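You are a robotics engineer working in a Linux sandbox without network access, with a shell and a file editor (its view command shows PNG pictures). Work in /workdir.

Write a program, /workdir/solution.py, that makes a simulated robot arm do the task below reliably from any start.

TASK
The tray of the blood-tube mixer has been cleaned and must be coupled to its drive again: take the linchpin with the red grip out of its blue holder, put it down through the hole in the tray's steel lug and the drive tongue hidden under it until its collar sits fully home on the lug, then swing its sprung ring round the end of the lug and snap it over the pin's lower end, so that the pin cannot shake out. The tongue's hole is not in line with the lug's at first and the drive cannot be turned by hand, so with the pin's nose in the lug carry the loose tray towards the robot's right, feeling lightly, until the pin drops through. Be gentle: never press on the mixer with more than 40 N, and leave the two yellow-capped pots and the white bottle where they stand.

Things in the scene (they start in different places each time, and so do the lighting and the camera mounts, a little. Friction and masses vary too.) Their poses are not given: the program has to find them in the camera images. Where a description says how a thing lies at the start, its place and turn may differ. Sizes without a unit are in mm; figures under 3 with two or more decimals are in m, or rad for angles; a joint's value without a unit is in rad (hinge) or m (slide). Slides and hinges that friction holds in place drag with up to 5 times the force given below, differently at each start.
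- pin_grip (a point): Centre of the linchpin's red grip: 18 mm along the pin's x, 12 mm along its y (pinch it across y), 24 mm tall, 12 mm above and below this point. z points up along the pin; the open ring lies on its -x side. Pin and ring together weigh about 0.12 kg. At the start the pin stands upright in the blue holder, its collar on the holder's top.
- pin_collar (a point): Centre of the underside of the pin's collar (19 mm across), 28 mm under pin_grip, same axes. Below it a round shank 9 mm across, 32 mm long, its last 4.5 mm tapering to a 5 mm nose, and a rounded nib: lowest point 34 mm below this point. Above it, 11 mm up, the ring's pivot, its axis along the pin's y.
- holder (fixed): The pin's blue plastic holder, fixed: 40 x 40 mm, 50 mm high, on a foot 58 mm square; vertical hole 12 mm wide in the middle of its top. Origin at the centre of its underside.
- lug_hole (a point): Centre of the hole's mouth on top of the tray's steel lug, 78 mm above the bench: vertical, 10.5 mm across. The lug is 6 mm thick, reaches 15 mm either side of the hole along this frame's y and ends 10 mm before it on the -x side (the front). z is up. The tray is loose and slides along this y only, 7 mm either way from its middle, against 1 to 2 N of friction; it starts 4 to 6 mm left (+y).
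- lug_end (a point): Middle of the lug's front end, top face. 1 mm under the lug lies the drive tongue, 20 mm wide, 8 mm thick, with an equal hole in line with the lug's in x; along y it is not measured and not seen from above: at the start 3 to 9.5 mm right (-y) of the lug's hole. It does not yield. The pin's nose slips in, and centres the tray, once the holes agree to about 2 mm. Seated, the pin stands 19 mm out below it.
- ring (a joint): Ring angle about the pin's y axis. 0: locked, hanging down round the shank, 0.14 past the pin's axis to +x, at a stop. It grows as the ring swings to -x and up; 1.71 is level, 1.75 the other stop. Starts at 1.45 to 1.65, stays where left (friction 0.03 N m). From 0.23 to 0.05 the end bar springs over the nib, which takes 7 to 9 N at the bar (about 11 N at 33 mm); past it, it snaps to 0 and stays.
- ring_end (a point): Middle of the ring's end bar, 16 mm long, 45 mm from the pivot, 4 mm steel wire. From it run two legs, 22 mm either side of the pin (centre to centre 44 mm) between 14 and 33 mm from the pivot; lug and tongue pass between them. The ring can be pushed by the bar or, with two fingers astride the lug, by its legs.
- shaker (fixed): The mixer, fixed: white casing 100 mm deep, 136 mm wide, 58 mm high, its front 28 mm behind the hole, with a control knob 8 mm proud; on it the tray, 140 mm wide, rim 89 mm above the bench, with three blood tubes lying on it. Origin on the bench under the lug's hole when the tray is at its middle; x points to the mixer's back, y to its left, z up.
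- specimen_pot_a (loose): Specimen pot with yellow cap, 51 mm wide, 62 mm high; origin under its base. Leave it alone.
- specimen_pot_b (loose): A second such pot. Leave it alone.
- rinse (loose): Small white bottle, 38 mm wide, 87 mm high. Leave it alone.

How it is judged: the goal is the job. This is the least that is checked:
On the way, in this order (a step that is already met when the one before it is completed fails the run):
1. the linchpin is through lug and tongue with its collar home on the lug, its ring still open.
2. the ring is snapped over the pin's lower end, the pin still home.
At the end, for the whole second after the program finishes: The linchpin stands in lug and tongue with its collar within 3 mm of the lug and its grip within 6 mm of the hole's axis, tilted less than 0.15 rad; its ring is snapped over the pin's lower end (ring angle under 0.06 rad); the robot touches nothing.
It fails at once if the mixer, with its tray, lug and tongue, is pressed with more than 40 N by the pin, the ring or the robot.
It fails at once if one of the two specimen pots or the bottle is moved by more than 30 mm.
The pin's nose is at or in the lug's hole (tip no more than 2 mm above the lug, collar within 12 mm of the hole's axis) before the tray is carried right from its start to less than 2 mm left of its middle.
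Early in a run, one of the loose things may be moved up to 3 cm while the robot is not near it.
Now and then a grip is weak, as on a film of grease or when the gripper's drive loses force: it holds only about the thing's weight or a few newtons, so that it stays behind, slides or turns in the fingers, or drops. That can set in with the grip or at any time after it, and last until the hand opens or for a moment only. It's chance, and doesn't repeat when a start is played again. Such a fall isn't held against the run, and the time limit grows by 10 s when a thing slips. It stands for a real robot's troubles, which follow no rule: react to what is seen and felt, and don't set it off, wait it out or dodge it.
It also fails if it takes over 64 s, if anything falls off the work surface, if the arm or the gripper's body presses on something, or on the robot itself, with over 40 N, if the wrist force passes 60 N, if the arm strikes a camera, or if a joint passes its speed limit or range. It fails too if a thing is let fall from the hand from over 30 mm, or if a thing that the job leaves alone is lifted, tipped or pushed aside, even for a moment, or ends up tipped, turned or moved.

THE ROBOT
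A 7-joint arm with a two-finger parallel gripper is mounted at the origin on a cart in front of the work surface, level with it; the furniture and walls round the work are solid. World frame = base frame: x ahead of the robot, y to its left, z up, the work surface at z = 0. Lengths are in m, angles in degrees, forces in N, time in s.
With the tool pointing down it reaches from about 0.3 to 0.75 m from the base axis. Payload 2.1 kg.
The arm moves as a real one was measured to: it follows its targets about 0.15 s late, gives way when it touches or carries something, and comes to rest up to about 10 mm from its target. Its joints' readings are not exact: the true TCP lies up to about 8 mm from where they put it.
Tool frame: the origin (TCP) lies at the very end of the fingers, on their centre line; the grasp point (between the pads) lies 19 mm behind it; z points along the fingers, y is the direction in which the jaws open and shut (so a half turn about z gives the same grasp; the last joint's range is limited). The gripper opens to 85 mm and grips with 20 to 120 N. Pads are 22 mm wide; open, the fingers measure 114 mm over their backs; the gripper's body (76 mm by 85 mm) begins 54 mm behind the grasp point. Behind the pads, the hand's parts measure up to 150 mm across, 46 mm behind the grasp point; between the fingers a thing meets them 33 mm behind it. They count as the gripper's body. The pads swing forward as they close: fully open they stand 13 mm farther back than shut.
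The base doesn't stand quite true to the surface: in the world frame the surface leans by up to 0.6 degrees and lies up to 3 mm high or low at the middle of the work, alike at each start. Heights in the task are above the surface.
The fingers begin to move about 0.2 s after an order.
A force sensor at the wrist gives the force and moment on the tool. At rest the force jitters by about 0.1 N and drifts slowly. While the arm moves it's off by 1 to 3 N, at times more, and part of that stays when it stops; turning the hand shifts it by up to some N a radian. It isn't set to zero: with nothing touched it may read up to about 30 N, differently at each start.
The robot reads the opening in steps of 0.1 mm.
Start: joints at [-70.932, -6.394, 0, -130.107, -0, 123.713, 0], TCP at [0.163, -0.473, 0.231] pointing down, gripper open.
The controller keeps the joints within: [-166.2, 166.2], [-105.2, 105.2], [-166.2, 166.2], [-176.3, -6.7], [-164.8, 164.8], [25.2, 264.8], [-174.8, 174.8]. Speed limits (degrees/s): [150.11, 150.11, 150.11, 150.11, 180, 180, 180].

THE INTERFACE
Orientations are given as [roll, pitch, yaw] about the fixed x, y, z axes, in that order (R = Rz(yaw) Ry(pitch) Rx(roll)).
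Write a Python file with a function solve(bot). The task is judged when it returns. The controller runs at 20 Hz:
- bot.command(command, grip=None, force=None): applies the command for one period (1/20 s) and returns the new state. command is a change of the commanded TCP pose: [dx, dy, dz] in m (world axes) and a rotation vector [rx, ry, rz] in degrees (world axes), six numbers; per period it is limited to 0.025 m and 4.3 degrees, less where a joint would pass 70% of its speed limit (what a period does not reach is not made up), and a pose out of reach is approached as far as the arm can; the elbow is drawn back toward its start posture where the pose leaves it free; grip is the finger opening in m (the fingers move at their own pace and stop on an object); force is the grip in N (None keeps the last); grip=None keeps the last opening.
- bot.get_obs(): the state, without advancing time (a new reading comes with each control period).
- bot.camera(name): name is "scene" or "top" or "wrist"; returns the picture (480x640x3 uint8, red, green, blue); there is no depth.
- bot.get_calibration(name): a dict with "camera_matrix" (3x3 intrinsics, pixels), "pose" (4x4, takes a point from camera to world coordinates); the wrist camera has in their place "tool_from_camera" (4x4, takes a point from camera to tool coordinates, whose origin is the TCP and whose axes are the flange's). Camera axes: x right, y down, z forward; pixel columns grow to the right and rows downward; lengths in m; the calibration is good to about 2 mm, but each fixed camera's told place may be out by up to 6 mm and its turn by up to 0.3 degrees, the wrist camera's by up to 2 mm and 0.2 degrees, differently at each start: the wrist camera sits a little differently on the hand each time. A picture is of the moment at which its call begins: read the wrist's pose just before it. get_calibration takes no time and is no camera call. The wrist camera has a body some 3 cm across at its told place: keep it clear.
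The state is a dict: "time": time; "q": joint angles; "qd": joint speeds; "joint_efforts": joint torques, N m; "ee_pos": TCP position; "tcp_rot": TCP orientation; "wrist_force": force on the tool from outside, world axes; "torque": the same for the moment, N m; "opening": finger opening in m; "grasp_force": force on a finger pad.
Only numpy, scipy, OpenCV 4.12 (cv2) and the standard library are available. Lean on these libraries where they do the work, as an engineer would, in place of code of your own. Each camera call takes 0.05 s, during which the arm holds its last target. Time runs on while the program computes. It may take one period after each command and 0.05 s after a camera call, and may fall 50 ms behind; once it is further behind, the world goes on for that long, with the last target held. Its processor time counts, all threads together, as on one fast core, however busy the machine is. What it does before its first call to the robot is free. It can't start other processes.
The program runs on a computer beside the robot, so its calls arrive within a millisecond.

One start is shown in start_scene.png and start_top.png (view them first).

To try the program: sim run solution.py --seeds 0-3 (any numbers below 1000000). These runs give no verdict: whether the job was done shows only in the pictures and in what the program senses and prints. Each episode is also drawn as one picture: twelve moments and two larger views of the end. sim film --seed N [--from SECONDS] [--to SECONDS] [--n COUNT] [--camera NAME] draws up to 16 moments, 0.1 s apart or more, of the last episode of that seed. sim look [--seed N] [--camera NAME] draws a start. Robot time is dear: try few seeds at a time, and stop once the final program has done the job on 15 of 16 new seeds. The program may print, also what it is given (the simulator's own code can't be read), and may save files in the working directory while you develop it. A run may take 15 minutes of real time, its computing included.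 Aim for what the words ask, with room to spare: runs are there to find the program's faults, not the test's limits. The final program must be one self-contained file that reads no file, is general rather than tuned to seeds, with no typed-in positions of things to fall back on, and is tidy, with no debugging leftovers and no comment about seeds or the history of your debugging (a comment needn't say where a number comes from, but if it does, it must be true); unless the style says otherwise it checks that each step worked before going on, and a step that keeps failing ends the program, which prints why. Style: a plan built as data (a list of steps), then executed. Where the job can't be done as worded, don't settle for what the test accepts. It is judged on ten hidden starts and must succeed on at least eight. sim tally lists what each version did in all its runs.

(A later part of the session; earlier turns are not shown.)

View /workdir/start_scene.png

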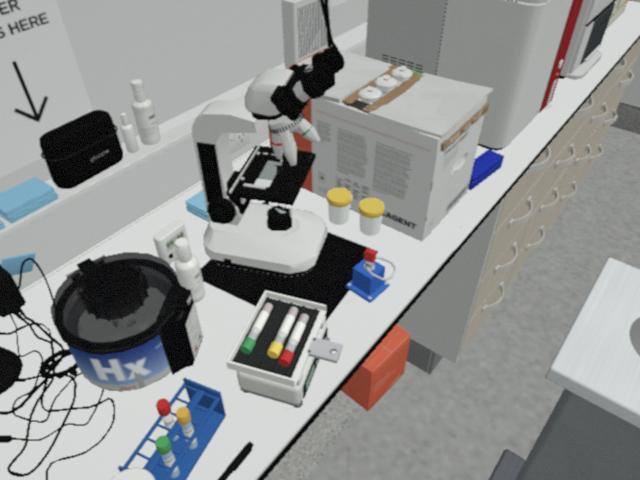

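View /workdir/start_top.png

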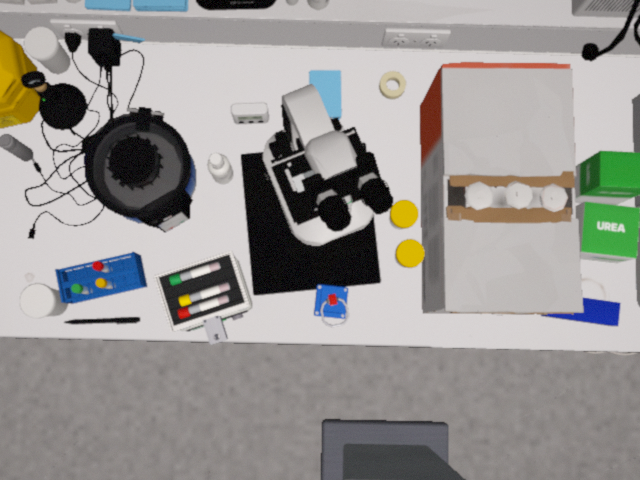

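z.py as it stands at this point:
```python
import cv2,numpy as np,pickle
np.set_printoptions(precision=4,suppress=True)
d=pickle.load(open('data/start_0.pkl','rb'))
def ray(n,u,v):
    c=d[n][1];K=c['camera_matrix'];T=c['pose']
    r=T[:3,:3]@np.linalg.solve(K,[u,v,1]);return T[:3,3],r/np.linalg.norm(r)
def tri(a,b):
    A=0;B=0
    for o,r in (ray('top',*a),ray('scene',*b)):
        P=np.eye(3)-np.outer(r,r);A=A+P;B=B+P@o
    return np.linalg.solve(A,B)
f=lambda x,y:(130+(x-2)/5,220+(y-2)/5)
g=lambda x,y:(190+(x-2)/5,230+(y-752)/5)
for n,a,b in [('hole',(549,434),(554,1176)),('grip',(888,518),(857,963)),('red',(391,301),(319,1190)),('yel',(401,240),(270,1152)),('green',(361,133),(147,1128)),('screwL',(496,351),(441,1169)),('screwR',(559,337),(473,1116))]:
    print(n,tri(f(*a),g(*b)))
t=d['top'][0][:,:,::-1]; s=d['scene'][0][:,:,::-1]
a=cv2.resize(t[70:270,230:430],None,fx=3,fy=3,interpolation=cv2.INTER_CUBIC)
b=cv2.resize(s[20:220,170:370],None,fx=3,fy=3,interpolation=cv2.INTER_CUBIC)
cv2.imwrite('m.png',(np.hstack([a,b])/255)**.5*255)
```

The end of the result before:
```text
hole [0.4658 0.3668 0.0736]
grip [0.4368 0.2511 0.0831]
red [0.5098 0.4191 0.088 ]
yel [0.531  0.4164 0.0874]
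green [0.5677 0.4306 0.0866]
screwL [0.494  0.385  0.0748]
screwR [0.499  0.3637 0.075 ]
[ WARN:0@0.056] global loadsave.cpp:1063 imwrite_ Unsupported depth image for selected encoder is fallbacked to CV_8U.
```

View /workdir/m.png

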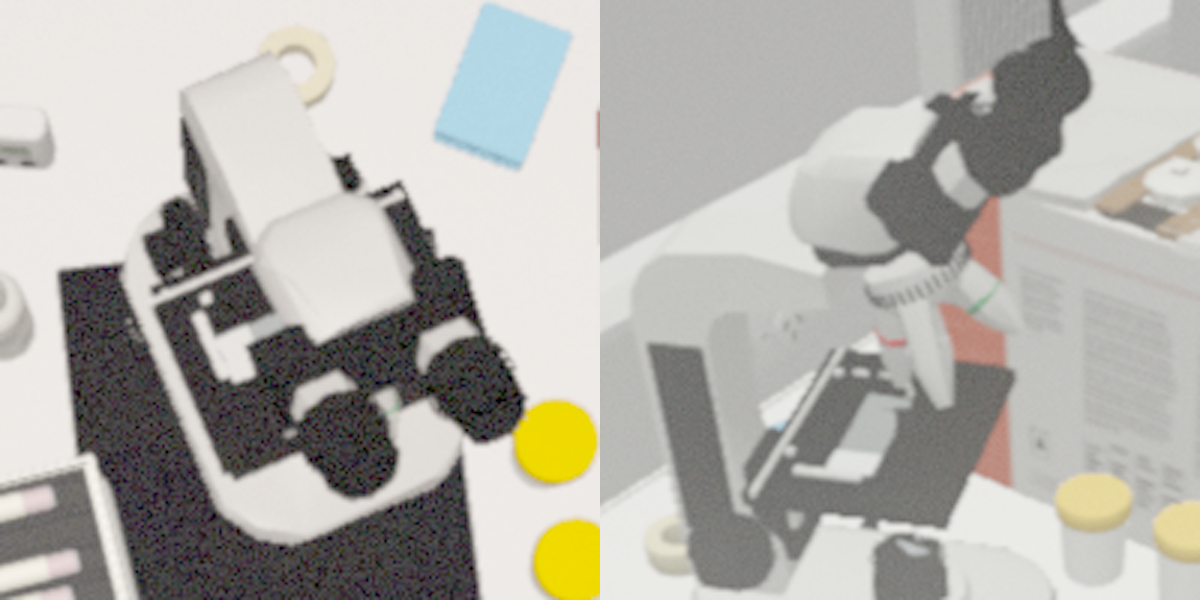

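```bash
cd /workdir; cat > p1.py <<'E'
import numpy as np, cv2, pickle
from scipy.spatial.transform import Rotation as Rot
np.set_printoptions(precision=4,suppress=True)
def hand(yaw,tilt): return Rot.from_euler('xyz',[180,-tilt,yaw],degrees=True)
class A:
    def __init__(s,bot):
        s.bot=bot; s.o=bot.get_obs(); s.p=s.o['ee_pos'].copy(); s.R=Rot.from_euler('xyz',s.o['tcp_rot'],degrees=True); s.log=[]; s.pics=[]
    def step(s,p,R,**k):
        s.o=s.bot.command(np.r_[p-s.p,(R*s.R.inv()).as_rotvec(degrees=True)],**k); s.p=p.copy(); s.R=R
        s.log.append((s.o,s.p,s.R.as_matrix()))
    def move(s,p,R,T):
        p0,R0=s.p,s.R; n=int(T*20); w=(R*R0.inv()).as_rotvec()
        for i in range(1,n+1):
            u=i/n;u=u*u*(3-2*u); s.step(p0+(p-p0)*u,Rot.from_rotvec(w*u)*R0)
    def wait(s,T,**k):
        for i in range(int(T*20)): s.step(s.p,s.R,**k)
    def snap(s,n):
        o=s.bot.get_obs(); s.pics.append((n,o,s.bot.camera('wrist'),s.bot.get_calibration('wrist')))
        print(n,o['time'],(o['ee_pos']-s.p)*1000,(Rot.from_euler('xyz',o['tcp_rot'],degrees=True)*s.R.inv()).as_rotvec(degrees=True),o['wrist_force'],o['q'].round(0))
def solve(bot):
    a=A(bot)
    hole=np.array([.4658,.3668,.078]); grip=np.array([.4368,.2511,.078])
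    a.move(np.array([.36,-.1,.28]),hand(-20,5),1.5)
    a.move(hole+[-.03,0,.10],hand(14,12),2); a.wait(.6); a.snap('lug100')
    a.move(hole+[0,0,.04],hand(14,12),1); a.wait(.6); a.snap('lug40')
    # small steps
    for d in ([0,1,0],[1,0,0],[0,0,1]):
        for sg in (1,-1):
            for i in range(30): a.step(a.p+np.array(d)*sg*.0003,a.R)
            a.wait(.4)
    a.move(hole+[0,0,.08],hand(14,12),.6)
    a.move(grip+[0,0,.08],hand(-5,12),1.2); a.wait(.6); a.snap('pin80')
    a.move(grip+[0,0,.03],hand(-5,12),1); a.wait(.6); a.snap('pin30')
    a.wait(1,grip=.04); a.snap('o40')
    a.wait(1,grip=.012); a.snap('o12')
    pickle.dump((a.log,a.pics),open('data/e1.pkl','wb'))
E
sim run p1.py --seeds 0; python3 -c "
import pickle,cv2,numpy as np
l,p=pickle.load(open('data/e1.pkl','rb'))
im=[x[2][:,:,::-1] for x in p]
cv2.imwrite('m.png',np.vstack([np.hstack(im[i:i+2]) for i in (0,2,4)]))
np.set_printoptions(precision=2,suppress=True,linewidth=200)
for o,c,R in l[100:350:2]: print('%.2f'%o['time'],c*1000,o['ee_pos']*1000,o['wrist_force'],o['tcp_rot'])
"
```

View /workdir/m.png

```text
seed 0: ran (24.7 s)
  peaks (forces smoothed over 0.04 s; joint_speed as a share of its limit): {'wrist_N': 1.71, 'joint_speed': 0.31}
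  printed:
    lug100 4.1 [-3.5411 -3.8988 -1.8806] [-0.3764  0.8455  0.3219] [  1.1486   5.6876 -12.5975] [   9.    3.   33. -131.  -12.  143.   36.]
    lug40 5.75 [-3.7594 -5.9784 -1.0095] [-0.9573  0.7996  0.4708] [  1.2863   5.5406 -12.5789] [  24.   13.   15. -129.  -17.  149.   38.]
    pin80 19.6 [ 0.7597  1.7866 -3.9685] [-0.0061  0.9807  0.5412] [  1.7105   6.614  -12.7052] [  37.   -4.   -5. -143.  -13.  147.   47.]
    pin30 21.25 [-4.2532 -3.0959 -0.1533] [-0.6559  1.3075  0.2898] [  1.528    6.4039 -12.5806] [  35.    2.   -4. -145.  -15.  154.   49.]
    o40 22.3 [-4.2338 -3.0446 -0.137 ] [-0.6516  1.2987  0.2941] [  1.4915   6.4995 -12.5142] [  34.    2.   -3. -145.  -16.  154.   49.]
    o12 23.35 [-4.2147 -3.0515 -0.1295] [-0.6502  1.2971  0.2908] [  1.5711   6.4775 -12.4824] [  34.    2.   -3. -145.  -16.  154.   49.]
seed 0 drawn, picture: /workdir/pics/film_2_0.png
1 run
5.10 [465.58 366.8  118.43] [455.77 358.8  124.08] [  0.8    5.8  -13.41] [179.75 -10.62  14.39]
5.20 [465.8 366.8 118. ] [458.41 359.47 119.11] [  1.4    5.18 -13.26] [179.78 -10.59  14.38]
5.30 [465.8 366.8 118. ] [459.88 360.31 117.  ] [  1.61   5.61 -13.08] [179.79 -10.61  14.37]
5.40 [465.8 366.8 118. ] [460.63 360.91 117.18] [  1.13   6.03 -12.97] [179.68 -10.73  14.45]
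5.50 [465.8 366.8 118. ] [461.07 361.41 117.45] [  1.06   5.66 -12.63] [179.56 -10.83  14.53]
5.60 [465.8 366.8 118. ] [461.43 361.28 117.34] [  1.11   5.67 -12.6 ] [179.43 -10.89  14.58]
5.70 [465.8 366.8 118. ] [461.8  360.97 117.1 ] [  1.15   5.63 -12.65] [179.31 -10.95  14.61]
5.85 [465.8 367.1 118. ] [462.42 360.68 116.86] [  1.26   5.67 -12.69] [179.15 -11.06  14.65]
5.95 [465.8 367.7 118. ] [462.62 360.7  116.8 ] [  1.41   5.65 -12.62] [179.07 -11.12  14.69]
6.05 [465.8 368.3 118. ] [462.85 360.96 116.9 ] [  1.21   5.69 -12.59] [178.99 -11.18  14.76]
6.15 [465.8 368.9 118. ] [463.04 361.34 117.07] [  1.22   5.76 -12.67] [178.9  -11.26  14.83]
6.25 [465.8 369.5 118. ] [463.13 361.78 117.18] [  1.11   5.63 -12.71] [178.82 -11.31  14.89]
6.35 [465.8 370.1 118. ] [463.16 362.32 117.36] [  1.2   5.7 -12.6] [178.79 -11.35  14.87]
6.45 [465.8 370.7 118. ] [463.09 362.89 117.5 ] [  1.24   5.75 -12.76] [178.79 -11.38  14.82]
6.55 [465.8 371.3 118. ] [463.05 363.41 117.62] [  1.09   5.48 -12.73] [178.8  -11.39  14.75]
6.65 [465.8 371.9 118. ] [462.99 363.98 117.76] [  1.35   5.61 -12.8 ] [178.81 -11.41  14.69]
6.75 [465.8 372.5 118. ] [462.93 364.51 117.9 ] [  1.32   5.7  -12.68] [178.82 -11.43  14.63]
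6.85 [465.8 373.1 118. ] [462.82 365.08 118.05] [  1.43   5.66 -12.55] [178.83 -11.45  14.58]
6.95 [465.8 373.7 118. ] [462.76 365.64 118.22] [  1.16   5.74 -12.56] [178.84 -11.47  14.51]
7.05 [465.8 374.3 118. ] [462.69 366.19 118.39] [  1.25   5.51 -12.66] [178.86 -11.49  14.47]
7.15 [465.8 374.9 118. ] [462.62 366.7  118.55] [  1.27   5.81 -12.56] [178.87 -11.51  14.41]
7.25 [465.8 375.5 118. ] [462.56 367.27 118.76] [  1.22   5.77 -12.92] [178.88 -11.53  14.37]
7.35 [465.8 375.8 118. ] [462.45 367.8  118.9 ] [  1.48   5.69 -12.56] [178.9  -11.55  14.32]
7.45 [465.8 375.8 118. ] [462.39 368.28 119.07] [  1.31   5.74 -12.73] [178.91 -11.57  14.28]
7.55 [465.8 375.8 118. ] [462.36 368.39 119.07] [  1.42   5.68 -12.73] [178.91 -11.57  14.2 ]
7.65 [465.8 375.8 118. ] [462.38 368.27 118.96] [  1.33   5.58 -12.8 ] [178.91 -11.55  14.12]
7.75 [465.8 375.5 118. ] [462.39 368.26 118.94] [  1.32   5.72 -12.82] [178.91 -11.55  14.04]
7.85 [465.8 374.9 118. ] [462.39 368.15 118.83] [  1.44   5.74 -12.77] [178.91 -11.54  13.96]
7.95 [465.8 374.3 118. ] [462.53 367.93 118.79] [  1.35   5.82 -12.72] [178.91 -11.53  13.86]
8.05 [465.8 373.7 118. ] [462.82 367.49 118.69] [  1.36   5.91 -12.85] [178.9  -11.52  13.77]
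8.15 [465.8 373.1 118. ] [463.16 367.01 118.67] [  1.21   5.75 -12.69] [178.89 -11.51  13.72]
8.25 [465.8 372.5 118. ] [463.4  366.65 118.61] [  1.33   5.66 -12.62] [178.89 -11.49  13.71]
8.35 [465.8 371.9 118. ] [463.64 366.25 118.54] [  1.12   5.59 -12.47] [178.88 -11.47  13.7 ]
8.45 [465.8 371.3 118. ] [463.9  365.85 118.49] [  1.12   5.8  -12.5 ] [178.87 -11.45  13.7 ]
8.55 [465.8 370.7 118. ] [464.13 365.48 118.41] [  1.26   5.78 -12.7 ] [178.86 -11.43  13.7 ]
8.65 [465.8 370.1 118. ] [464.39 365.1  118.38] [  1.25   5.52 -12.8 ] [178.85 -11.42  13.7 ]
8.75 [465.8 369.5 118. ] [464.67 364.72 118.36] [  1.35   5.85 -12.67] [178.84 -11.41  13.7 ]
8.85 [465.8 368.9 118. ] [464.91 364.32 118.3 ] [  1.16   5.93 -12.81] [178.83 -11.39  13.7 ]
8.95 [465.8 368.3 118. ] [465.17 363.94 118.29] [  0.96   5.76 -12.72] [178.82 -11.38  13.7 ]
9.05 [465.8 367.7 118. ] [465.4  363.54 118.2 ] [  1.06   5.65 -12.58] [178.81 -11.36  13.7 ]
9.15 [465.8 367.1 118. ] [465.52 362.99 118.01] [  1.29   5.79 -12.6 ] [178.79 -11.33  13.7 ]
9.25 [465.8 366.8 118. ] [465.54 362.42 117.7 ] [  1.21   5.82 -12.57] [178.77 -11.29  13.7 ]
9.35 [465.8 366.8 118. ] [465.62 361.96 117.48] [  1.36   5.78 -12.61] [178.76 -11.26  13.7 ]
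9.45 [465.8 366.8 118. ] [465.63 361.87 117.42] [  1.29   5.83 -12.61] [178.76 -11.25  13.7 ]
9.55 [465.8 366.8 118. ] [465.58 361.98 117.41] [  1.31   5.85 -12.67] [178.76 -11.25  13.71]
9.65 [466.1 366.8 118. ] [465.53 362.09 117.44] [  1.29   5.73 -12.56] [178.77 -11.25  13.72]
9.75 [466.7 366.8 118. ] [465.59 362.06 117.45] [  1.17   5.74 -12.59] [178.77 -11.26  13.72]
9.85 [467.3 366.8 118. ] [465.81 361.85 117.45] [  1.29   5.84 -12.47] [178.78 -11.26  13.71]
9.95 [467.9 366.8 118. ] [466.21 361.55 117.53] [  1.2    5.85 -12.62] [178.79 -11.28  13.71]
10.05 [468.5 366.8 118. ] [466.55 361.25 117.55] [  1.16   5.88 -12.74] [178.8  -11.28  13.7 ]
10.15 [469.1 366.8 118. ] [466.87 361.06 117.66] [  1.26   5.97 -12.71] [178.82 -11.3   13.7 ]
10.25 [469.7 366.8 118. ] [467.14 360.88 117.67] [  1.03   5.87 -12.56] [178.83 -11.31  13.71]
10.35 [470.3 366.8 118. ] [467.42 360.65 117.72] [  1.24   5.65 -12.7 ] [178.85 -11.31  13.7 ]
10.45 [470.9 366.8 118. ] [467.71 360.46 117.75] [  1.18   5.94 -12.76] [178.87 -11.32  13.7 ]
10.55 [471.5 366.8 118. ] [468.01 360.26 117.81] [  1.31   5.87 -12.6 ] [178.88 -11.34  13.7 ]
10.65 [472.1 366.8 118. ] [468.3  360.   117.84] [  1.32   5.79 -12.47] [178.9  -11.34  13.7 ]
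10.75 [472.7 366.8 118. ] [468.61 359.81 117.92] [  1.12   5.77 -12.49] [178.91 -11.36  13.7 ]
10.85 [473.3 366.8 118. ] [468.94 359.64 118.06] [  1.1    5.75 -12.74] [178.93 -11.37  13.7 ]
10.95 [473.9 366.8 118. ] [469.39 359.51 118.3 ] [  1.33   5.77 -12.68] [178.94 -11.39  13.7 ]
11.05 [474.5 366.8 118. ] [469.89 359.45 118.61] [  1.44   5.9  -12.72] [178.96 -11.41  13.69]
11.15 [474.8 366.8 118. ] [470.37 359.4  118.93] [  1.05   5.82 -12.84] [178.98 -11.44  13.69]
11.25 [474.8 366.8 118. ] [470.79 359.29 119.18] [  1.19   5.8  -12.7 ] [179.   -11.46  13.69]
11.35 [474.8 366.8 118. ] [470.84 359.28 119.21] [  1.08   5.76 -12.79] [179.   -11.46  13.7 ]
11.45 [474.8 366.8 118. ] [470.79 359.36 119.23] [  1.06   5.78 -12.92] [179.   -11.46  13.7 ]
11.55 [474.5 366.8 118. ] [470.69 359.44 119.18] [  1.19   5.88 -12.78] [179.   -11.45  13.71]
11.65 [473.9 366.8 118. ] [470.68 359.48 119.2 ] [  1.16   5.83 -12.7 ] [179.   -11.45  13.71]
11.75 [473.3 366.8 118. ] [470.53 359.65 119.16] [  1.27   5.55 -12.76] [179.   -11.45  13.72]
11.85 [472.7 366.8 118. ] [470.25 360.   119.18] [  1.14   5.63 -12.67] [178.99 -11.45  13.76]
11.95 [472.1 366.8 118. ] [469.97 360.38 119.2 ] [  1.53   5.67 -12.9 ] [178.99 -11.46  13.8 ]
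12.05 [471.5 366.8 118. ] [469.76 360.64 119.2 ] [  1.26   5.76 -12.93] [178.98 -11.46  13.83]
12.15 [470.9 366.8 118. ] [469.57 360.93 119.22] [  1.47   5.7  -12.82] [178.98 -11.46  13.86]
12.25 [470.3 366.8 118. ] [469.34 361.2  119.19] [  1.37   5.87 -12.77] [178.97 -11.47  13.9 ]
12.35 [469.7 366.8 118. ] [469.15 361.44 119.2 ] [  1.41   5.85 -12.79] [178.96 -11.47  13.93]
12.45 [469.1 366.8 118. ] [468.89 361.77 119.2 ] [  1.12   5.77 -12.54] [178.96 -11.47  13.97]
12.55 [468.5 366.8 118. ] [468.6  361.95 119.08] [  1.36   5.88 -12.52] [178.94 -11.46  14.  ]
12.65 [467.9 366.8 118. ] [468.08 362.02 118.78] [  1.42   5.81 -12.62] [178.92 -11.43  14.04]
12.75 [467.3 366.8 118. ] [467.6  362.08 118.48] [  1.18   5.68 -12.52] [178.9  -11.39  14.08]
12.85 [466.7 366.8 118. ] [467.16 362.18 118.24] [  1.3    5.76 -12.61] [178.88 -11.37  14.12]
12.95 [466.1 366.8 118. ] [466.67 362.24 117.92] [  1.37   5.6  -12.51] [178.85 -11.33  14.16]
13.05 [465.8 366.8 118. ] [466.23 362.29 117.65] [  1.47   5.59 -12.56] [178.83 -11.31  14.2 ]
13.15 [465.8 366.8 118. ] [465.81 362.37 117.41] [  1.54   5.65 -12.63] [178.81 -11.28  14.23]
13.25 [465.8 366.8 118. ] [465.71 362.4  117.36] [  1.42   5.74 -12.58] [178.81 -11.27  14.24]
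13.35 [465.8 366.8 118. ] [465.77 362.28 117.34] [  1.46   5.69 -12.53] [178.8  -11.27  14.22]
13.45 [465.8 366.8 118.3] [465.81 362.29 117.37] [  1.3    5.77 -12.51] [178.81 -11.28  14.21]
13.55 [465.8 366.8 118.9] [465.8  362.26 117.35] [  1.32   5.75 -12.57] [178.8  -11.27  14.2 ]
13.65 [465.8 366.8 119.5] [465.79 362.28 117.38] [  1.32   5.77 -12.65] [178.81 -11.27  14.18]
13.75 [465.8 366.8 120.1] [465.75 362.34 117.38] [  1.28   5.73 -12.55] [178.82 -11.27  14.17]
13.85 [465.8 366.8 120.7] [465.74 362.36 117.36] [  1.35   5.71 -12.56] [178.83 -11.27  14.16]
13.95 [465.8 366.8 121.3] [465.69 362.38 117.35] [  1.26   5.75 -12.6 ] [178.83 -11.26  14.14]
14.05 [465.8 366.8 121.9] [465.69 362.38 117.35] [  1.26   5.79 -12.62] [178.84 -11.26  14.12]
14.15 [465.8 366.8 122.5] [465.66 362.42 117.36] [  1.31   5.86 -12.57] [178.85 -11.25  14.11]
14.25 [465.8 366.8 123.1] [465.66 362.46 117.38] [  1.32   5.7  -12.61] [178.86 -11.25  14.09]
14.35 [465.8 366.8 123.7] [465.79 362.57 117.71] [  1.37   5.72 -12.64] [178.88 -11.28  14.08]
14.45 [465.8 366.8 124.3] [465.97 362.78 118.33] [  1.3    5.72 -12.76] [178.92 -11.34  14.06]
14.55 [465.8 366.8 124.9] [466.18 362.93 119.08] [  1.34   5.7  -12.66] [178.95 -11.4   14.04]
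14.65 [465.8 366.8 125.5] [466.37 363.12 119.76] [  1.23   5.59 -12.73] [178.99 -11.45  14.02]
14.75 [465.8 366.8 126.1] [466.48 363.29 120.36] [  1.23   5.64 -12.78] [179.03 -11.5   14.  ]
14.85 [465.8 366.8 126.7] [466.63 363.44 120.94] [  1.21   5.69 -12.86] [179.06 -11.55  13.99]
14.95 [465.8 366.8 127. ] [466.8  363.59 121.53] [  1.22   5.65 -12.88] [179.09 -11.6   13.97]
15.05 [465.8 366.8 127. ] [466.92 363.72 122.05] [  1.22   5.61 -12.62] [179.12 -11.64  13.96]
15.15 [465.8 366.8 127. ] [466.96 363.78 122.26] [  1.09   5.74 -12.73] [179.13 -11.66  13.95]
15.25 [465.8 366.8 127. ] [466.98 363.78 122.3 ] [  1.25   5.75 -12.66] [179.13 -11.66  13.94]
15.35 [465.8 366.8 126.7] [466.97 363.8  122.29] [  1.24   5.62 -12.69] [179.13 -11.66  13.94]
15.45 [465.8 366.8 126.1] [467.   363.77 122.29] [  1.3    5.75 -12.74] [179.13 -11.66  13.94]
15.55 [465.8 366.8 125.5] [466.97 363.76 122.29] [  1.23   5.6  -12.8 ] [179.13 -11.66  13.94]
15.65 [465.8 366.8 124.9] [466.99 363.78 122.26] [  1.31   5.59 -12.76] [179.13 -11.66  13.94]
15.75 [465.8 366.8 124.3] [466.99 363.75 122.27] [  1.31   5.64 -12.84] [179.12 -11.66  13.94]
15.85 [465.8 366.8 123.7] [467.01 363.75 122.3 ] [  1.26   5.75 -12.72] [179.12 -11.67  13.94]
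15.95 [465.8 366.8 123.1] [467.   363.75 122.29] [  1.29   5.76 -12.74] [179.12 -11.67  13.95]
16.05 [465.8 366.8 122.5] [467.   363.73 122.26] [  1.24   5.65 -12.74] [179.11 -11.67  13.95]
16.15 [465.8 366.8 121.9] [466.81 363.57 122.08] [  1.34   5.74 -12.83] [179.1  -11.65  13.95]
16.25 [465.8 366.8 121.3] [466.46 363.25 121.64] [  1.38   5.62 -12.71] [179.07 -11.6   13.96]
16.35 [465.8 366.8 120.7] [466.16 362.98 121.29] [  1.26   5.67 -12.63] [179.05 -11.56  13.96]
16.45 [465.8 366.8 120.1] [465.85 362.76 120.94] [  1.11   5.69 -12.67] [179.03 -11.52  13.97]
16.55 [465.8 366.8 119.5] [465.6  362.49 120.63] [  1.26   5.9  -12.68] [179.   -11.48  13.97]
16.65 [465.8 366.8 118.9] [465.33 362.25 120.32] [  1.32   5.82 -12.62] [178.98 -11.45  13.97]
16.75 [465.8 366.8 118.3] [465.02 361.95 119.95] [  1.22   5.93 -12.6 ] [178.96 -11.4   13.97]
16.85 [465.8 366.8 118. ] [464.71 361.76 119.61] [  1.4    5.82 -12.58] [178.94 -11.37  13.98]
16.95 [465.8 366.8 118. ] [464.49 361.53 119.35] [  1.4    5.65 -12.67] [178.92 -11.34  13.99]
17.05 [465.8 366.8 118. ] [464.42 361.48 119.29] [  1.42   5.68 -12.63] [178.91 -11.33  13.99]
17.15 [465.8 366.8 118. ] [464.43 361.47 119.29] [  1.29   5.68 -12.64] [178.91 -11.33  13.98]
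17.25 [465.8  366.8  118.79] [464.42 361.45 119.28] [  1.25   5.8  -12.64] [178.91 -11.33  13.99]
17.35 [465.8  366.8  124.25] [464.48 361.41 119.31] [  1.42   5.74 -12.71] [178.91 -11.34  13.98]
17.45 [465.8  366.8  133.05] [464.64 361.66 119.53] [  0.98   5.49 -13.29] [178.93 -11.36  13.98]
17.55 [465.8  366.8  142.95] [466.87 363.62 123.05] [  1.26   6.25 -14.3 ] [179.16 -11.71  13.88]
```

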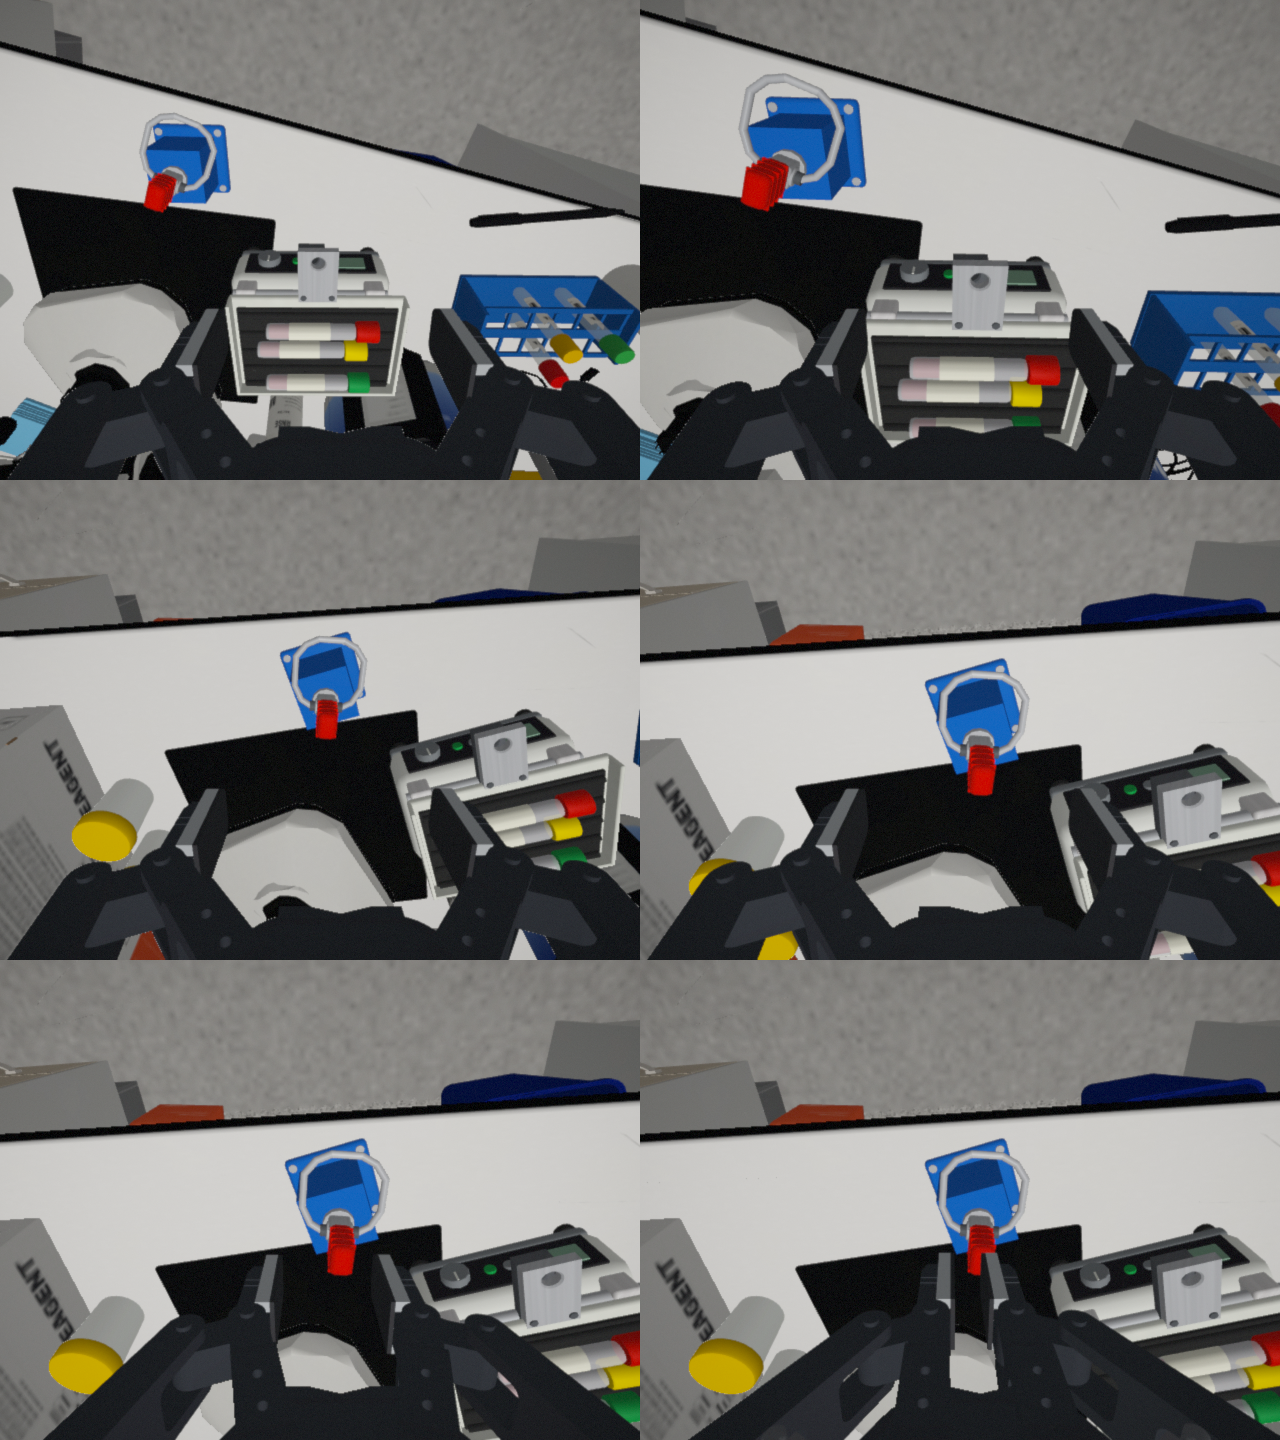

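```bash
cd /workdir; python3 -c "
import pickle,cv2,numpy as np
l,p=pickle.load(open('data/e1.pkl','rb'))
im=[x[2][:,:,::-1] for x in p]
z=lambda i,x,y:cv2.resize(im[i][y:y+150,x:x+150],None,fx=5,fy=5,interpolation=cv2.INTER_CUBIC)[::-1,::-1]
cv2.imwrite('m.png',np.vstack([np.hstack([z(1,265,220),z(1,85,65)]),np.hstack([z(3,265,175),z(5,255,260)])]))
"
```

View /workdir/m.png

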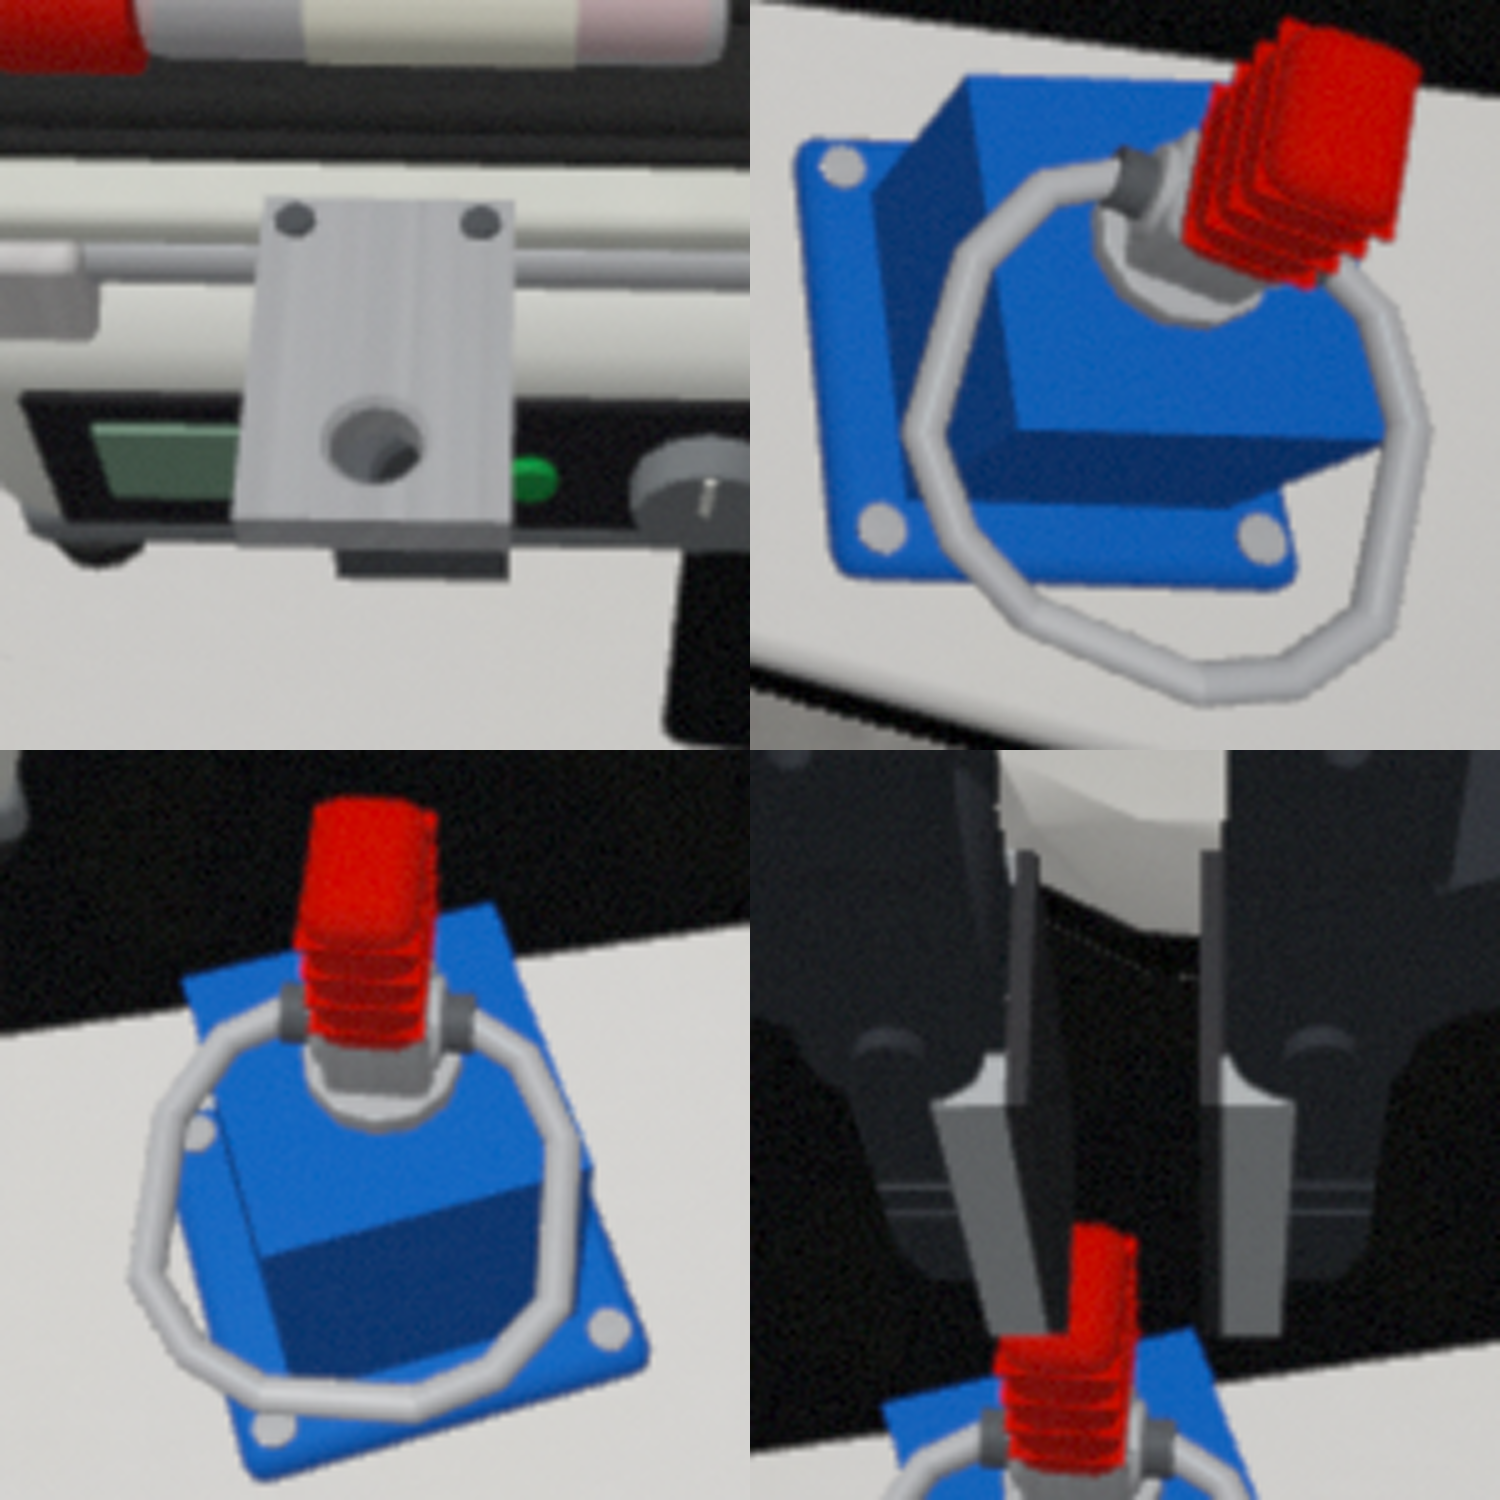

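```bash
cd /workdir; cat > z.py <<'E'
import cv2,numpy as np,pickle
from scipy.spatial.transform import Rotation as Rot
np.set_printoptions(precision=1,suppress=True)
l,p=pickle.load(open('data/e1.pkl','rb'))
def cam(i):
    n,o,im,c=p[i];T=np.eye(4);T[:3,:3]=Rot.from_euler('xyz',o['tcp_rot'],degrees=True).as_matrix();T[:3,3]=o['ee_pos']
    return c['camera_matrix'],T@c['tool_from_camera'],im
def rect(i,org,yaw,half,s):
    K,T,im=cam(i);R=Rot.from_euler('z',yaw,degrees=True).as_matrix()
    n=int(2*half/s)
    M=np.c_[-R[:,1]*s,-R[:,0]*s,org+R@[half,half,0]-T[:3,3]]
    out=cv2.warpPerspective(im[:,:,::-1],K@T[:3,:3].T@M,(n,n),flags=cv2.INTER_CUBIC|cv2.WARP_INVERSE_MAP)
    for k in range(0,n+1,int(round(.01/s))): out[k:k+1,::4]=(0,255,255);out[::4,k:k+1]=(0,255,255)
    return out
def ray(i,u,v):
    K,T,_=cam(i);r=T[:3,:3]@np.linalg.solve(K,[u,v,1]);return T[:3,3],r/np.linalg.norm(r)
def tri(*obs):
    A=0;B=0
    for ob in obs:
        o,r=ray(*ob);P=np.eye(3)-np.outer(r,r);A=A+P;B=B+P@o
    return np.linalg.solve(A,B)
h=tri((0,318.5,263.5),(1,339.5,280.5),(3,551.5,318.5),(2,504,264.5));print(h*1000)
g=tri((1,85+(1500-1348)/5,65+(750-115)/5),(3,265+(750-368)/5,175+(1500-865)/5));print(g*1000)
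a=np.hstack([rect(1,h,14,.05,.000125),rect(3,h,14,.05,.000125)])
b=np.hstack([rect(0,h+[.06*.97,.06*.24,.008],14,.1,.00025),rect(3,g-[0,0,.029],-5,.05,.000125)])
cv2.imwrite('m.png',np.vstack([a,b]))
E
python3 z.py
```

View /workdir/m.png

```text
[471.5 372.7  84.3]
[442.5 257.   94.2]
```

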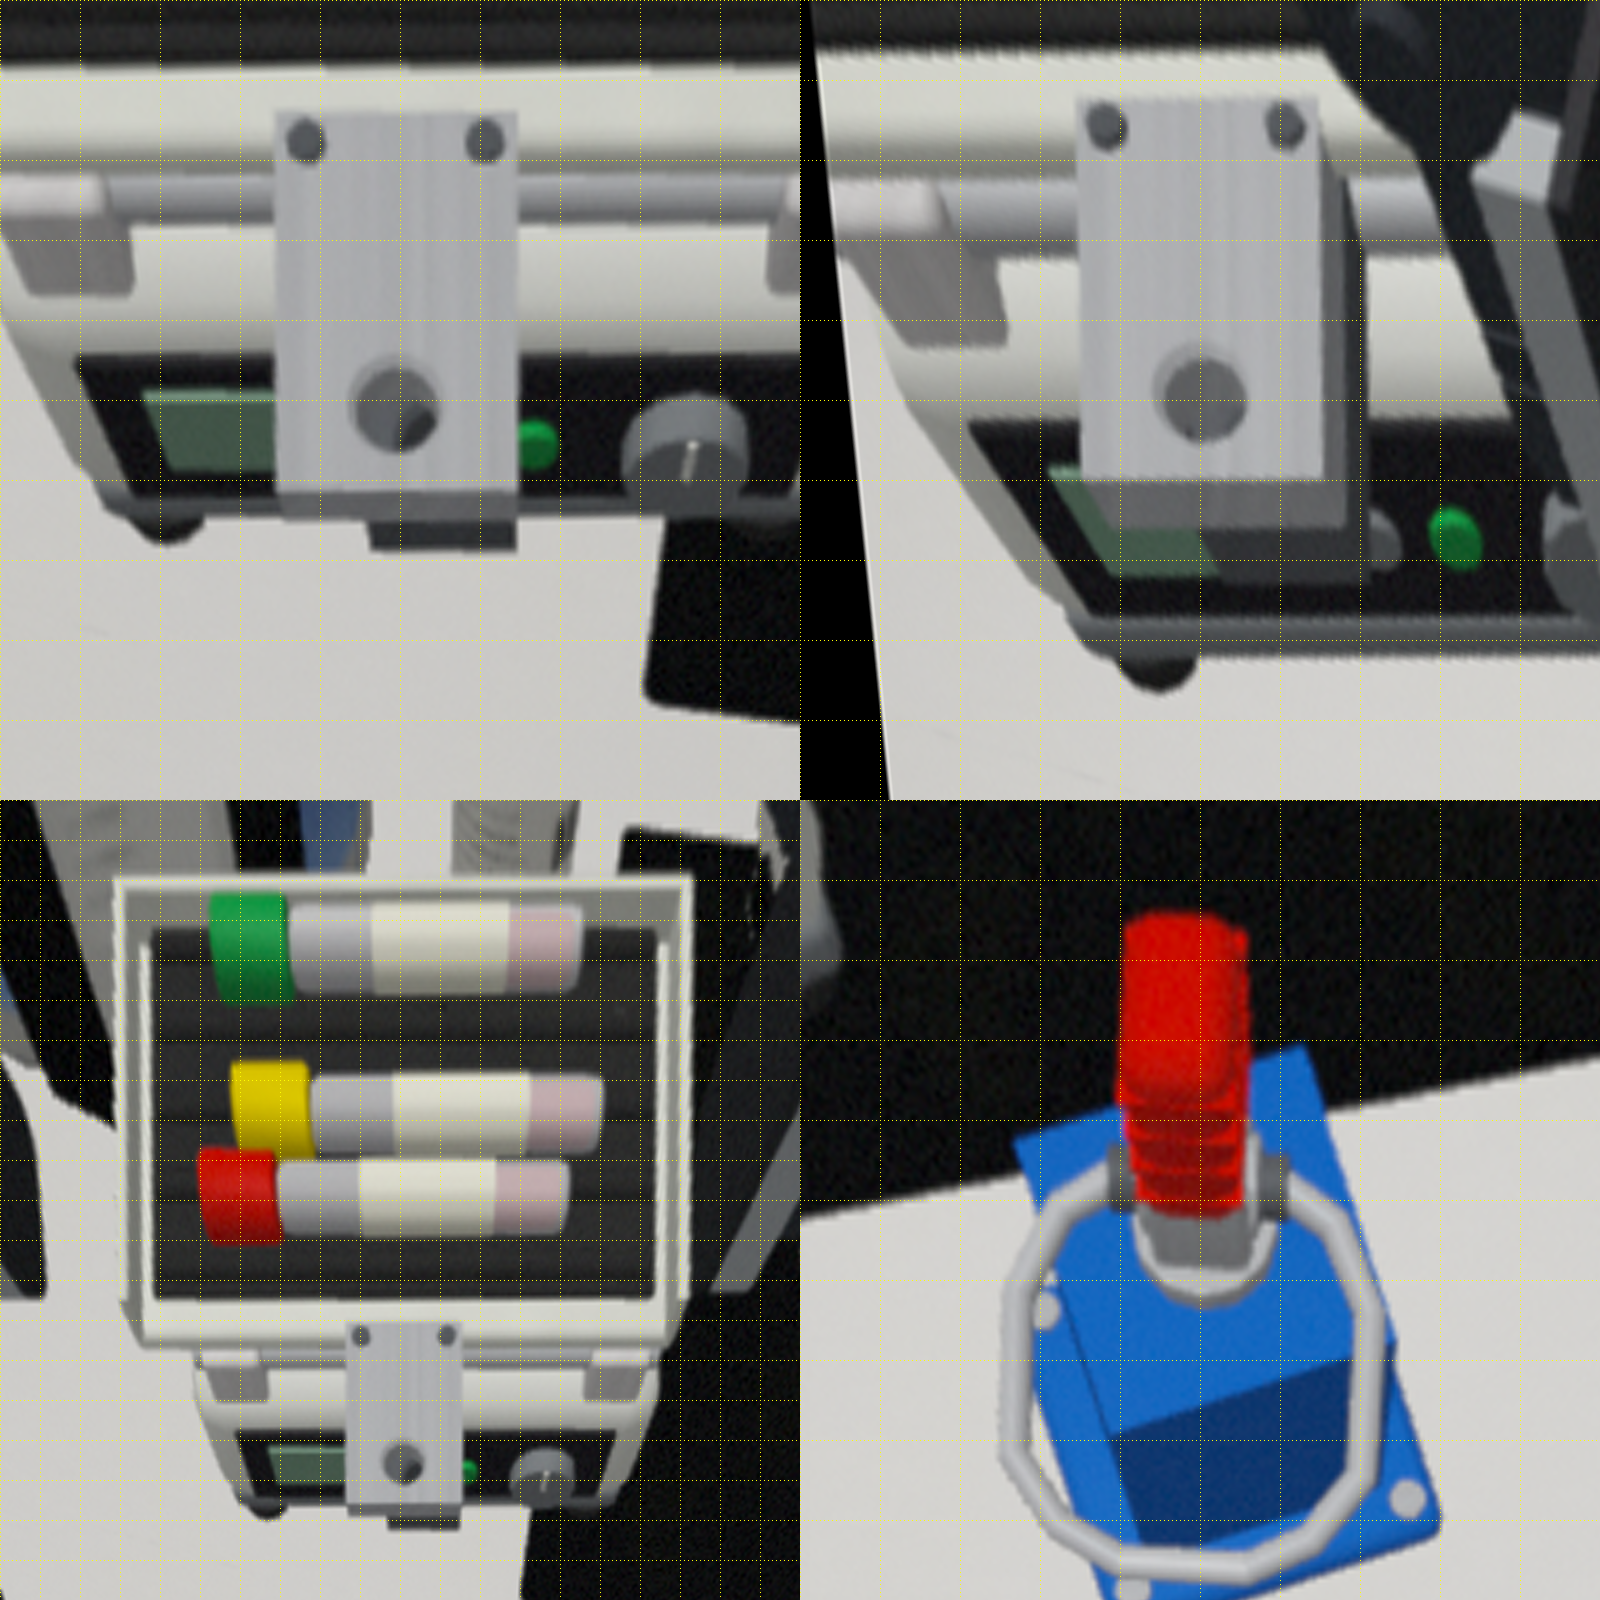

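```bash
cd /workdir; cat > p2.py <<'E'
import numpy as np, cv2, pickle
from collections import deque
from scipy.spatial.transform import Rotation as Rot
np.set_printoptions(precision=2,suppress=True)
def hand(yaw,tilt): return Rot.from_euler('xyz',[180,-tilt,yaw],degrees=True)
class A:
    def __init__(s,bot):
        s.bot=bot; s.o=bot.get_obs(); s.cp=s.pos.copy(); s.cR=s.rot; s.p=s.cp.copy(); s.R=s.cR; s.log=[]; s.pics=[]
        s.trim=np.zeros(3); s.rt=np.zeros(3); s.h=deque([(s.p,s.R)]*3,3); s.f0=np.zeros(3); s.tag=''
    pos=property(lambda s:s.o['ee_pos'])
    rot=property(lambda s:Rot.from_euler('xyz',s.o['tcp_rot'],degrees=True))
    f=property(lambda s:s.o['wrist_force']-s.f0)
    def step(s,p,R,M=np.eye(3),**k):
        e=np.clip(s.h[0][0]-s.pos,-.004,.004); er=np.clip((s.h[0][1]*s.rot.inv()).as_rotvec(),-.02,.02)
        s.trim+=.2*M@e; s.rt+=.1*er
        cp=p+s.trim; cR=Rot.from_rotvec(s.rt)*R
        s.o=s.bot.command(np.r_[cp-s.cp,(cR*s.cR.inv()).as_rotvec(degrees=True)],**k); s.p=p.copy(); s.R=R; s.cp=cp; s.cR=cR
        s.h.append((s.p,R))
        s.log.append((s.tag,s.o,s.p,s.cp,s.f))
    def move(s,p,R,T):
        p0,R0=s.p,s.R; n=int(T*20); w=(R*R0.inv()).as_rotvec()
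        for i in range(1,n+1):
            u=i/n;u=u*u*(3-2*u); s.step(p0+(p-p0)*u,Rot.from_rotvec(w*u)*R0)
    def wait(s,T,**k):
        for i in range(int(T*20)): s.step(s.p,s.R,**k)
    def tare(s): s.f0=np.mean([l[1]['wrist_force'] for l in s.log[-4:]],0)
    def sync(s):
        s.p=s.pos.copy(); s.trim=s.cp-s.p; s.h=deque([(s.p,s.R)]*3,3)
    def snap(s,n):
        o=s.bot.get_obs(); s.pics.append((n,o,s.bot.camera('wrist'),s.bot.get_calibration('wrist')))
        print(n,o['time'],(o['ee_pos']-s.p)*1000,(s.rot*s.R.inv()).as_rotvec(degrees=True),s.f,o['q'].round(0),o['opening'],o['grasp_force'])
def solve(bot):
    a=A(bot)
    try: run(a)
    finally: pickle.dump((a.log,a.pics),open('data/e2.pkl','wb'))
def run(a):
    hole=np.array([.4715,.3725,.0843]); col=np.array([.4425,.257,.0548]); Z=np.array([0,0,1.]); N=np.zeros((3,3))
    H=hand(-4,12); L=hand(14,12); F=Rot.from_euler('z',14,degrees=True).as_matrix()
    a.move(np.array([.36,-.1,.28]),hand(-20,5),1.2)
    a.move(col+Z*.09,H,1.8); a.tag='pre'; a.wait(1,grip=.037); a.snap('pre')
    g=col+Z*.020+Rot.from_euler('z',-4,degrees=True).apply([.002,0,0])
    a.tag='down';a.move(g,H,1); a.wait(1); a.tare(); a.snap('at')
    a.tag='close';a.wait(1,grip=0,force=60,M=N); a.snap('closed')
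    off=a.rot.inv().apply(col-a.pos)
    a.tag='lift';a.move(g+Z*.045,H,1); a.wait(.3); a.snap('lift')
    a.move(g+Z*.085,H,.5)
    a.tag='carry';a.move(hole+Z*.055-L.apply(off),L,1.2)
    a.move(hole+Z*.042-L.apply(off),L,.4); a.wait(1); a.tare(); a.snap('hover')
    depth=lambda:(hole[2]-(a.pos+a.rot.apply(off))[2]+.034)
    a.tag='touch'
    for i in range(80):
        a.step(a.p-Z*.0005,L)
        if a.f[2]>2.5: break
    print('depth',depth()); a.snap('touch')
    if depth()<.003: return
    a.tag='sweep'; d0=depth(); XY=np.diag([1.,1,0])
    for i in range(60):
        f=F.T@a.f
        a.step(a.p+F@[0,-.0002,np.clip((f[2]-3.5)*.00015,-.0006,.0006)],L,M=XY)
        if depth()>d0+.003 or f[1]>10: break
    a.snap('dropped'); a.tag='home'
    for i in range(80):
        f=F.T@a.f
        a.step(a.p+F@[f[0]*.0001,f[1]*.0001,np.clip((f[2]-9)*.00012,-.001,.001)],L,M=N)
        if f[2]>7 and depth()>.03: break
    print('depth',depth()); a.snap('home')
    seat=a.pos+a.rot.apply(off); print('seat',(seat-hole)*1000)
    a.tag='open'; a.sync(); a.wait(.7,grip=.037); a.snap('open')
    P=hand(14,35)
    def at(ang,r=.029): return seat+F@[-r*np.sin(ang-.14)-.002*np.cos(ang-.14),0,.011-r*np.cos(ang-.14)+.002*np.sin(ang-.14)]-P.apply([.011,0,0])
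    a.tag='back'; a.move(at(1.7)+Z*.022,P,1); a.wait(.6); a.tare(); a.snap('ready')
    a.tag='swing'; a.move(at(1.7),P,.6)
    for an in np.linspace(1.7,.4,40): a.step(at(an),P)
    a.snap('mid'); a.tag='snap'
    for i in range(90):
        a.step(a.p+F@[.0005,0,-.00005],P,M=F@np.diag([0,1,1])@F.T)
        if np.linalg.norm(a.f)>22: break
    a.snap('snap'); a.sync()
    a.tag='off'; a.move(a.p+F@[-.04,0,0],P,1);a.wait(.3); a.snap('off')
    a.move(a.p+F@[-.01,0,.04],P,.7);a.wait(.3); a.snap('off2')
E
sim run p2.py --seeds 0; cat > v.py <<'E'
import pickle,cv2,numpy as np
from scipy.spatial.transform import Rotation as Rot
l,p=pickle.load(open('data/e2.pkl','rb'))
im=[cv2.resize(x[2][130:400,200:470,::-1][::-1,::-1],None,fx=1.5,fy=1.5,interpolation=cv2.INTER_CUBIC) for x in p]
im+=[im[0]*0]*16
cv2.imwrite('m.png',np.vstack([np.hstack(im[i:i+4]) for i in (0,4,8,12)]))
np.set_printoptions(precision=1,suppress=True,linewidth=200)
F=Rot.from_euler('z',14,degrees=True).as_matrix();h=np.array([.4715,.3725,.0843])
for t,o,g,c,f in l[60::2]: print(t,'%.2f'%o['time'],(o['ee_pos']-h)@F*1000,(g-o['ee_pos'])@F*1000,(c-o['ee_pos'])@F*1000,f@F,o['tcp_rot'],'%.1f %.0f'%(o['opening']*1000,o['grasp_force']))
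E
python3 v.py
```

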